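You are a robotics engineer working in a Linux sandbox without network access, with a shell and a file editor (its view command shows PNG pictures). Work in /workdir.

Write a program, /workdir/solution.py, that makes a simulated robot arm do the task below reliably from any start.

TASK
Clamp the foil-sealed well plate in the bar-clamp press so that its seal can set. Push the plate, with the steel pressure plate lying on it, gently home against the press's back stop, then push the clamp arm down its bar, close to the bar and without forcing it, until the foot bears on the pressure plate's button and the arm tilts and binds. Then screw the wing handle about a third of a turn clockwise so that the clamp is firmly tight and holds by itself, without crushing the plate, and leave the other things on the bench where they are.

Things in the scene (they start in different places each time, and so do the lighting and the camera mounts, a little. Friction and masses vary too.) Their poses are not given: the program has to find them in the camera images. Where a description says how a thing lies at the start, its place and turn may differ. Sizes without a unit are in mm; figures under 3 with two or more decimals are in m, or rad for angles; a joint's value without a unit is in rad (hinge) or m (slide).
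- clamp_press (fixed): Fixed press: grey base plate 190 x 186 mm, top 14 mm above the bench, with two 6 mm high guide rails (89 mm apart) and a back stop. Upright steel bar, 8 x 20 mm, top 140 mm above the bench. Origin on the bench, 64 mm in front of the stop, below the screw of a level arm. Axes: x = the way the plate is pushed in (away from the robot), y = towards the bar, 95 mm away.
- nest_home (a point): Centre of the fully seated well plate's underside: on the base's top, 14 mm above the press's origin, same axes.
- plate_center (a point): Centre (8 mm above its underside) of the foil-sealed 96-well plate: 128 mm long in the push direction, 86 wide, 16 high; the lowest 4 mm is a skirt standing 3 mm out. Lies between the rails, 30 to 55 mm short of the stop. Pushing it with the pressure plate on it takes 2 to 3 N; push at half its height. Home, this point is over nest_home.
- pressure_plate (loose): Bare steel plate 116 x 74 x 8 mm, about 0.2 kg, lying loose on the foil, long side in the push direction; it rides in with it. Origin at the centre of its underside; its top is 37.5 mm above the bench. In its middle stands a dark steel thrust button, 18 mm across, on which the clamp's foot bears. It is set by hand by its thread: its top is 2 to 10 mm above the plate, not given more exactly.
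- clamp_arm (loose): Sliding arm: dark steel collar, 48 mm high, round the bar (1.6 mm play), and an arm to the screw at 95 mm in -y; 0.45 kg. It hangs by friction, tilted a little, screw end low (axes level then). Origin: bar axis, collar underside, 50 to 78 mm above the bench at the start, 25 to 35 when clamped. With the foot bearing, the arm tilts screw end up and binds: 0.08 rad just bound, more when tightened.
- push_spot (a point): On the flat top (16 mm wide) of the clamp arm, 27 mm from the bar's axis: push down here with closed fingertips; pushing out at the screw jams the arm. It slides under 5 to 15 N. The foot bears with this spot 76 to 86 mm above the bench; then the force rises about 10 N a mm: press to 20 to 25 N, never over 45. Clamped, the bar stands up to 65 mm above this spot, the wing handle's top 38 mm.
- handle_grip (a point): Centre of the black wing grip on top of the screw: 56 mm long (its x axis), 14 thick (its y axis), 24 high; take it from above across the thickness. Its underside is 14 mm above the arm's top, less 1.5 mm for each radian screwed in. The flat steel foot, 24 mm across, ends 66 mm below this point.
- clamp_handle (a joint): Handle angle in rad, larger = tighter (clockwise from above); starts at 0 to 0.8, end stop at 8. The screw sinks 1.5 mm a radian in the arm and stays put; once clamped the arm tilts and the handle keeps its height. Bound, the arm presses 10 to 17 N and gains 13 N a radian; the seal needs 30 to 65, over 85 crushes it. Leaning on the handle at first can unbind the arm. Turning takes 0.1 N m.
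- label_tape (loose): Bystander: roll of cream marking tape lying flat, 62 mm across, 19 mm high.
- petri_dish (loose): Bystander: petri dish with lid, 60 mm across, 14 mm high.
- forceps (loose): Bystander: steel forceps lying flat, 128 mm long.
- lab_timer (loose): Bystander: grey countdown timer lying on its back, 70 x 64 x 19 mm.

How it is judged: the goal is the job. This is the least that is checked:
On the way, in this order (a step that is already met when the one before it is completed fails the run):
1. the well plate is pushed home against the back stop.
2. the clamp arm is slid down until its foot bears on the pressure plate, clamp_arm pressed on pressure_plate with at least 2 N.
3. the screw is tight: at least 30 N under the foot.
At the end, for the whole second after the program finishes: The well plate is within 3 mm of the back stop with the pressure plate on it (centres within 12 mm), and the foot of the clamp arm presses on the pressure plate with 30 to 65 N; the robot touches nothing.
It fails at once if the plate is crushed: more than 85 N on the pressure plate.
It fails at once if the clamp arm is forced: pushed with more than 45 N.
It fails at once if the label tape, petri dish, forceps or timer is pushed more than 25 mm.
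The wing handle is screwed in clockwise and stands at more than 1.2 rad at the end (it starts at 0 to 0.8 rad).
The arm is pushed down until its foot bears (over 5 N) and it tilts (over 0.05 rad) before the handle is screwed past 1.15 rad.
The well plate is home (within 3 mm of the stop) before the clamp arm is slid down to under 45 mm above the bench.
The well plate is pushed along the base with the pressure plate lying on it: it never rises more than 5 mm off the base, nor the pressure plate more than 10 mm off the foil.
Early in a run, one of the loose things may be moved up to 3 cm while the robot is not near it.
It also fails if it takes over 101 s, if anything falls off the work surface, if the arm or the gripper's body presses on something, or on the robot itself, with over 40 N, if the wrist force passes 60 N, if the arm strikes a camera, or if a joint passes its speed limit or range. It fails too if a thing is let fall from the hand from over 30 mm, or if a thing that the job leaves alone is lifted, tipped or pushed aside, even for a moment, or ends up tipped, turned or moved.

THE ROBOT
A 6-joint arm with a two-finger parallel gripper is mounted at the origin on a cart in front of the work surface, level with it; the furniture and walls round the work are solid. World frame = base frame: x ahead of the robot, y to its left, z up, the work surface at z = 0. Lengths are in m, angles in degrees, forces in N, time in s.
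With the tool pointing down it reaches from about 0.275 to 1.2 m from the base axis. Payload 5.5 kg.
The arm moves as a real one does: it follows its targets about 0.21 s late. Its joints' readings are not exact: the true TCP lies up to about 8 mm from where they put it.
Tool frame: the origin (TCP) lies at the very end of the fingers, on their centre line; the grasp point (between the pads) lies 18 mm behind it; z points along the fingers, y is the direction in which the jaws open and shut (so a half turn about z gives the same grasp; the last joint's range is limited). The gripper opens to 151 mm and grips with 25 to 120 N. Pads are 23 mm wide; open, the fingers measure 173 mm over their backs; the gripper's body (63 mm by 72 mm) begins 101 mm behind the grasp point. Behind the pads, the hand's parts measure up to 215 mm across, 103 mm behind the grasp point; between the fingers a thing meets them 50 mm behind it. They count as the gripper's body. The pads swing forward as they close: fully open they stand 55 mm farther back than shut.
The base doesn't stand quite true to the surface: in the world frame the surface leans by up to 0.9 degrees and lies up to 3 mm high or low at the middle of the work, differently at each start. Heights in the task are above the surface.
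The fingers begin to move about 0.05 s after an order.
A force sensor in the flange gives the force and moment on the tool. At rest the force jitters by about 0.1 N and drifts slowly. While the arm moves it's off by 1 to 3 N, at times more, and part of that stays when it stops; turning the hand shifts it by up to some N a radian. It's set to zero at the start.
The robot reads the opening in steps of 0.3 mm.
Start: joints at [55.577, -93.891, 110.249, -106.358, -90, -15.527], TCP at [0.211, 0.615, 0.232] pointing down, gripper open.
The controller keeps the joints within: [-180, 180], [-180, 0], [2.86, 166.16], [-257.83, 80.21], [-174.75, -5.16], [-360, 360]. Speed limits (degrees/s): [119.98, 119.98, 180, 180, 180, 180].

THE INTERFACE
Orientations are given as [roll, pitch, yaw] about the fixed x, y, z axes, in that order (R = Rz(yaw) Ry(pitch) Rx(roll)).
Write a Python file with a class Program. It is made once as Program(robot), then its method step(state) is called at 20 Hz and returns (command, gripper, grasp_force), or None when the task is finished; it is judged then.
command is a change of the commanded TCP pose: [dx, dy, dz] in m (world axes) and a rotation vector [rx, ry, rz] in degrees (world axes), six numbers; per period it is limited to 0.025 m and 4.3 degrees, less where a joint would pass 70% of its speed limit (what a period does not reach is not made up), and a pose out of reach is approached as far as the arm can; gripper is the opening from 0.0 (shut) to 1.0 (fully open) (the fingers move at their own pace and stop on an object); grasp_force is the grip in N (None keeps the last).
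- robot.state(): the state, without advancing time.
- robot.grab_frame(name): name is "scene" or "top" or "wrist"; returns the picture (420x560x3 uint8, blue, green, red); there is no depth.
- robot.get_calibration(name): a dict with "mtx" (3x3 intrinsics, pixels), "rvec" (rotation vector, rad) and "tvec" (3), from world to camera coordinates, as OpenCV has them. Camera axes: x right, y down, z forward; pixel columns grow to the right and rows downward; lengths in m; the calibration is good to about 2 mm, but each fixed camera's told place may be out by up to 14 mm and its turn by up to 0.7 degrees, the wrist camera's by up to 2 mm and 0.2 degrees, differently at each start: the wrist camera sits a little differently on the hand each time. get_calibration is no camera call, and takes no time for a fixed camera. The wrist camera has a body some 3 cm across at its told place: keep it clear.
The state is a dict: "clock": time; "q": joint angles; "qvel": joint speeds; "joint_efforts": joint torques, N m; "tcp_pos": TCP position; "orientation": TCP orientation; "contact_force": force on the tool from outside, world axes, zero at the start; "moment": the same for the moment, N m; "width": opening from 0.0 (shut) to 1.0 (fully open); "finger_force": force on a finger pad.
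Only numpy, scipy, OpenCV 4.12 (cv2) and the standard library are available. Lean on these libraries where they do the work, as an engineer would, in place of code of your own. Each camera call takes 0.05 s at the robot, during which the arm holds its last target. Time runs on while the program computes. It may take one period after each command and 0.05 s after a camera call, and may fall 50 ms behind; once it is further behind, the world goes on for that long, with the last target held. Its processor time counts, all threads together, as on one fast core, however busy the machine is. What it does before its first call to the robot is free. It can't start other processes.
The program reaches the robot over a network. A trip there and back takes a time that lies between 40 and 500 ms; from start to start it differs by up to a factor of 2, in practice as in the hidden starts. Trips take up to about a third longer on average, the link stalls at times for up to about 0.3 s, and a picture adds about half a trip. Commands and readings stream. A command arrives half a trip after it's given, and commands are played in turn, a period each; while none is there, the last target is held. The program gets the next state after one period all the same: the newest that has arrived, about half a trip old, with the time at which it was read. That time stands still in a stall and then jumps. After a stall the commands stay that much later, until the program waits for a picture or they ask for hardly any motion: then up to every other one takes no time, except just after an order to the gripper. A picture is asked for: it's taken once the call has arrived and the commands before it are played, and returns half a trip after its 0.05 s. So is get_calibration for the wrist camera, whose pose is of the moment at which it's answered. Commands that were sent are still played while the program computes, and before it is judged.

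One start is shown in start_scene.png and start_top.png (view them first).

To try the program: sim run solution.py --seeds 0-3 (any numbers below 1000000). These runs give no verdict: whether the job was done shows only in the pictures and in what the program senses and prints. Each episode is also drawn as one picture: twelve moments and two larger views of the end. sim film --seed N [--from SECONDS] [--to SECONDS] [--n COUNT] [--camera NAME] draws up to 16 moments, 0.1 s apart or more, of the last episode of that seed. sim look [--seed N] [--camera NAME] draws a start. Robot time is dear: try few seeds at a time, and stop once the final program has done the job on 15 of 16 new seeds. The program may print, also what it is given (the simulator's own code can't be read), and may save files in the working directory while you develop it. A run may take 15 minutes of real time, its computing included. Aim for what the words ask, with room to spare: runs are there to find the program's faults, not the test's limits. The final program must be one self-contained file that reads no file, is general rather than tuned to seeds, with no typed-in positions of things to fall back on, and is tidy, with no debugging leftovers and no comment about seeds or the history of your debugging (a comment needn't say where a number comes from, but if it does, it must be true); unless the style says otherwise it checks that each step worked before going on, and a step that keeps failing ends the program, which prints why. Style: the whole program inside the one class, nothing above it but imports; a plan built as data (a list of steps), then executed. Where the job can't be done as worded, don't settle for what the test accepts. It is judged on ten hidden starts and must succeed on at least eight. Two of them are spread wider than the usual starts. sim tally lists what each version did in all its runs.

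View /workdir/start_scene.png

View /workdir/start_top.png

```bash
cd /workdir; ls -la; sim --help; sim run --help; sim look --help; sim film --help; nproc; python3 -V
```

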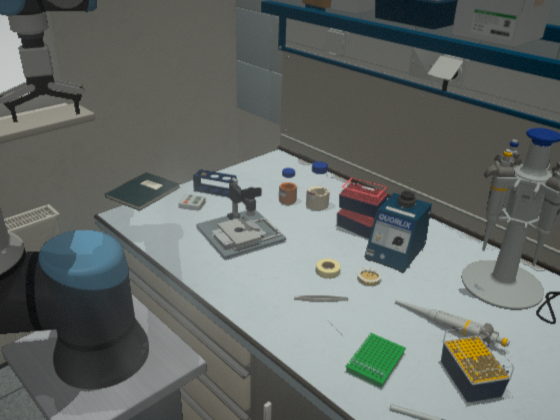

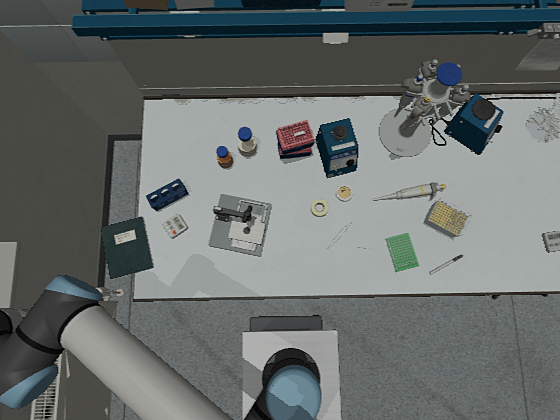

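```text
total 676
drwxr-xr-x  3 agent agent   4096 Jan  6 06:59 .
drwxr-xr-x 23 root  root    4096 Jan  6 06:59 ..
drwxr-xr-x  2 agent agent   4096 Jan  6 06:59 pics
-rw-r--r--  1 agent agent 336664 Jan  1  1970 start_scene.png
-rw-r--r--  1 agent agent 336024 Jan  1  1970 start_top.png
usage: sim [-h] {run,look,film,tally} ...

positional arguments:
  {run,look,film,tally}

options:
  -h, --help            show this help message and exit
usage: sim run [-h] [--seeds SEEDS] [--film] program

positional arguments:
  program

options:
  -h, --help     show this help message and exit
  --seeds SEEDS
  --film
usage: sim look [-h] [--seed SEED] [--camera CAMERA]

options:
  -h, --help       show this help message and exit
  --seed SEED
  --camera CAMERA
usage: sim film [-h] [--seed SEED] [--from START] [--to STOP] [--n N]
                [--camera CAMERA]

options:
  -h, --help       show this help message and exit
  --seed SEED
  --from START
  --to STOP
  --n N
  --camera CAMERA
4
Python 3.13.15
```

```bash
cd /workdir; ls -la pics; for s in 0 1 2 3 4 5; do sim look --seed $s --camera top; done; sim look --seed 0 --camera wrist; sim look --seed 0; ls pics; sim tally; python3 -c "import cv2,scipy,numpy;print(cv2.__version__,scipy.__version__,numpy.__version__)"; pip list 2>/dev/null
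```

```text
total 8
drwxr-xr-x 2 agent agent 4096 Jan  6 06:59 .
drwxr-xr-x 3 agent agent 4096 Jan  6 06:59 ..
picture: /workdir/pics/look_1.png
picture: /workdir/pics/look_2.png
picture: /workdir/pics/look_3.png
picture: /workdir/pics/look_4.png
picture: /workdir/pics/look_5.png
picture: /workdir/pics/look_6.png
picture: /workdir/pics/look_7.png
picture: /workdir/pics/look_8.png
look_1.png
look_2.png
look_3.png
look_4.png
look_5.png
look_6.png
look_7.png
look_8.png
no runs yet
4.12.0 1.16.1 2.3.5
```

```bash
cd /workdir; python3 -c "
import cv2,numpy as np
im=[cv2.imread(f'pics/look_{i}.png') for i in range(1,9)]
print([i.shape for i in im])
cv2.imwrite('m.png',np.vstack([np.hstack(im[0:3]),np.hstack(im[3:6]),np.hstack(im[6:8]+[im[7]*0])]))"
```

View /workdir/m.png

```text
[(420, 560, 3), (420, 560, 3), (420, 560, 3), (420, 560, 3), (420, 560, 3), (420, 560, 3), (420, 560, 3), (420, 560, 3)]
```

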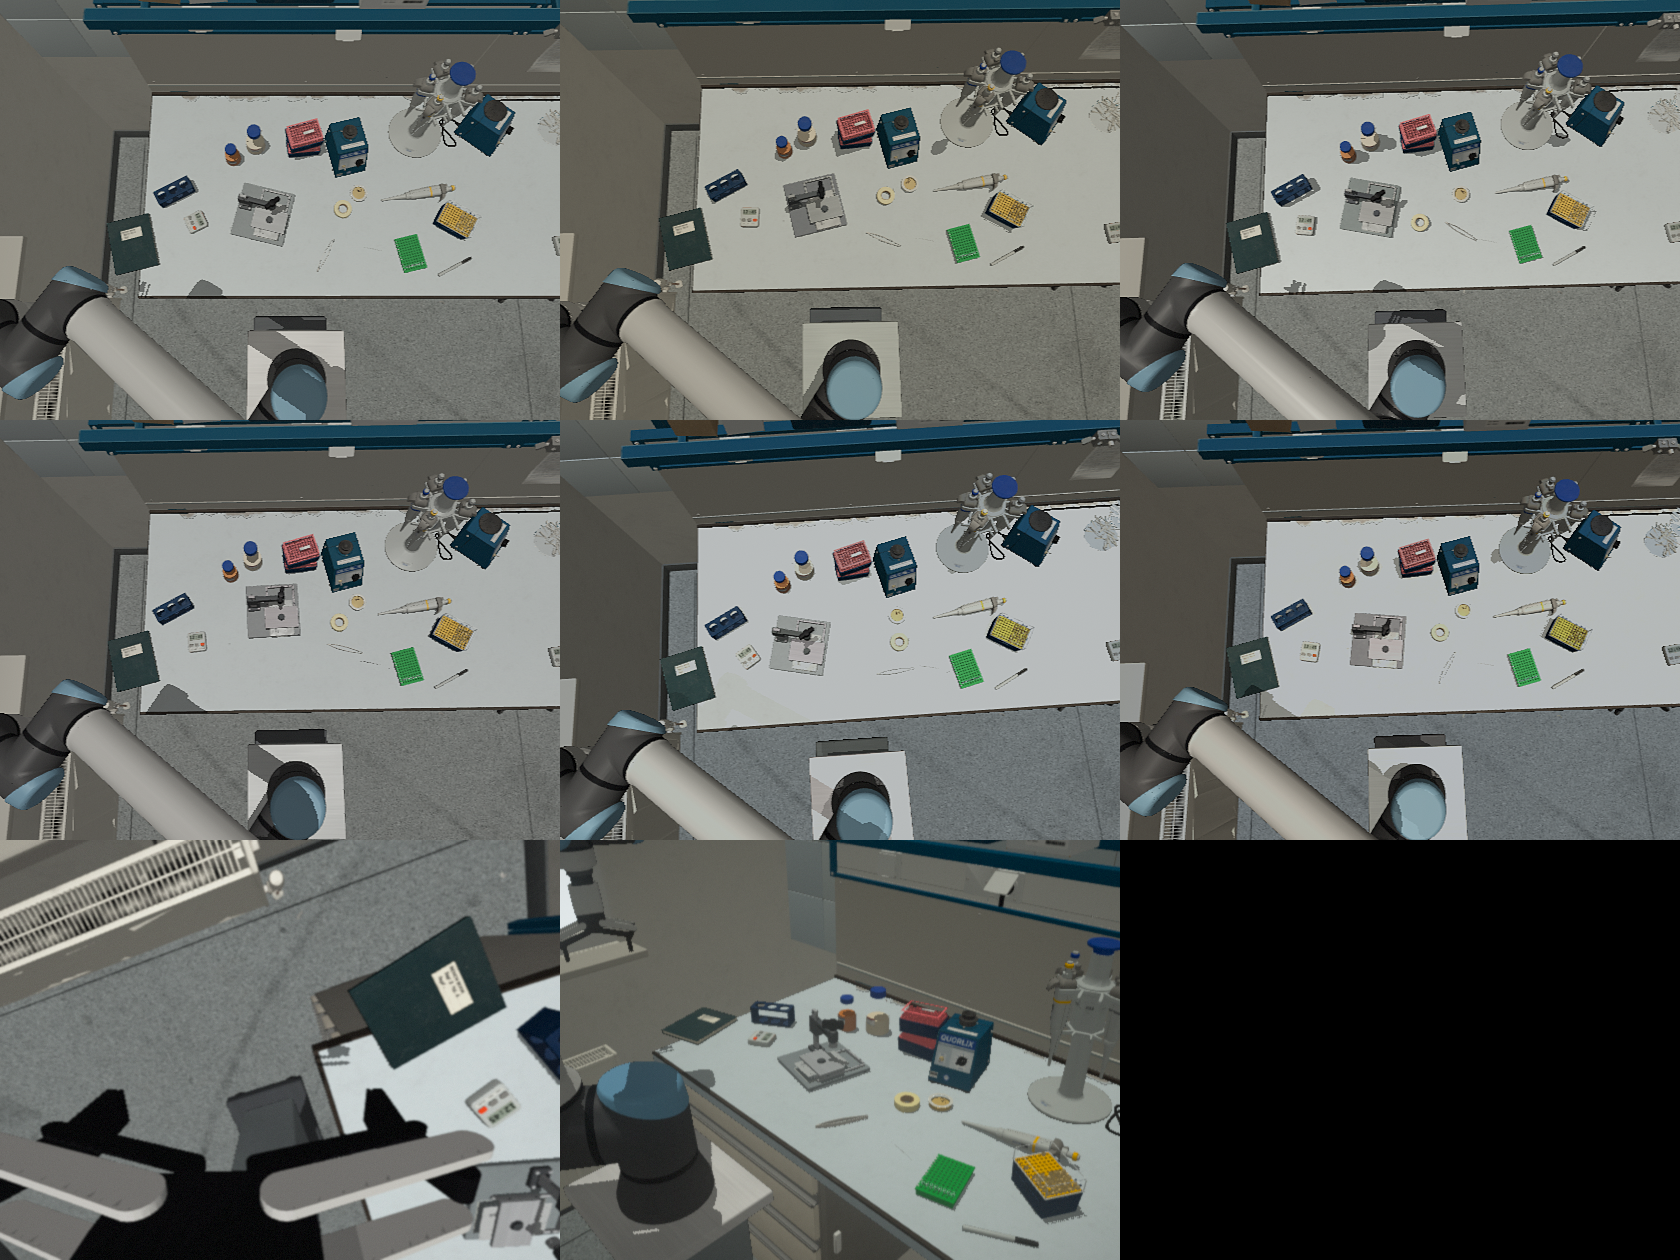

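```bash
cd /workdir; mkdir -p d; cat > probe.py <<'E'
import numpy as np, cv2, pickle, time
class Program:
    def __init__(s, robot):
        s.r=robot
    def step(s, st):
        out={'st':st}
        print(st)
        for n in ('top','scene','wrist'):
            out[n]=(s.r.grab_frame(n), s.r.get_calibration(n)); print(n,out[n][1], s.r.state()['clock'])
        pickle.dump(out,open('d/probe_%d.pkl'%time.time(),'wb'))
        return None
E
sim run probe.py --seeds 0; ls d pics
```

```text
seed 0: ran (2.07 s)
  peaks (forces smoothed over 0.04 s; joint_speed as a share of its limit): {'wrist_N': 0.03, 'joint_speed': 0.0}
  printed:
    {'clock': 0.0, 'q': array([  55.57682894,  -93.89062374,  110.24867792, -106.3581266 ,
            -90.00013746,  -15.52735271]), 'qvel': array([ 0.05296911, -0.02552438, -0.10975989, -0.02711272, -0.08379724,
            0.01577601]), 'joint_efforts': array([ 2.41189174e-02, -4.07671318e+01, -4.72270563e+01, -4.53042598e+00,
           -6.87087132e-03,  3.80325790e-03]), 'tcp_pos': array([0.21051486, 0.61498175, 0.23200952]), 'orientation': array([ 1.79999848e+02, -3.29768415e-05,  7.11041817e+01]), 'contact_force': array([0., 0., 0.]), 'moment': array([-3.91307834e-05, -5.50582624e-04,  3.33053155e-04]), 'finger_force': 0.0, 'width': 0.9993103448275864}
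    top {'mtx': array([[405.19024374,   0.        , 278.11909936],
           [  0.        , 405.19024374, 214.45297694],
           [  0.        ,   0.        ,   1.        ]]), 'rvec': array([ 2.10012122, -2.1233869 ,  0.20723993]), 'tvec': array([0.06193824, 0.53950276, 1.32166816])} 0.1667
    scene {'mtx': array([[555.75017172,   0.        , 270.56310685],
           [  0.        , 555.75017172, 208.86610609],
           [  0.        ,   0.        ,   1.        ]]), 'rvec': array([ 1.95093473, -0.82606407,  0.42569163]), 'tvec': array([-0.3341186 ,  0.29619669,  1.14381178])} 0.3833
    wrist {'mtx': array([[299.53741265,   0.        , 281.84601041],
           [  0.        , 299.53741265, 214.5648495 ],
           [  0.        ,   0.        ,   1.        ]]), 'rvec': array([-2.75122358,  0.45835919,  0.08113508]), 'tvec': array([-0.02399718,  0.53874967,  0.68665901])} 0.7167
1 run
d:
probe_1799218911.pkl

pics:
look_1.png
look_2.png
look_3.png
look_4.png
look_5.png
look_6.png
look_7.png
look_8.png
```

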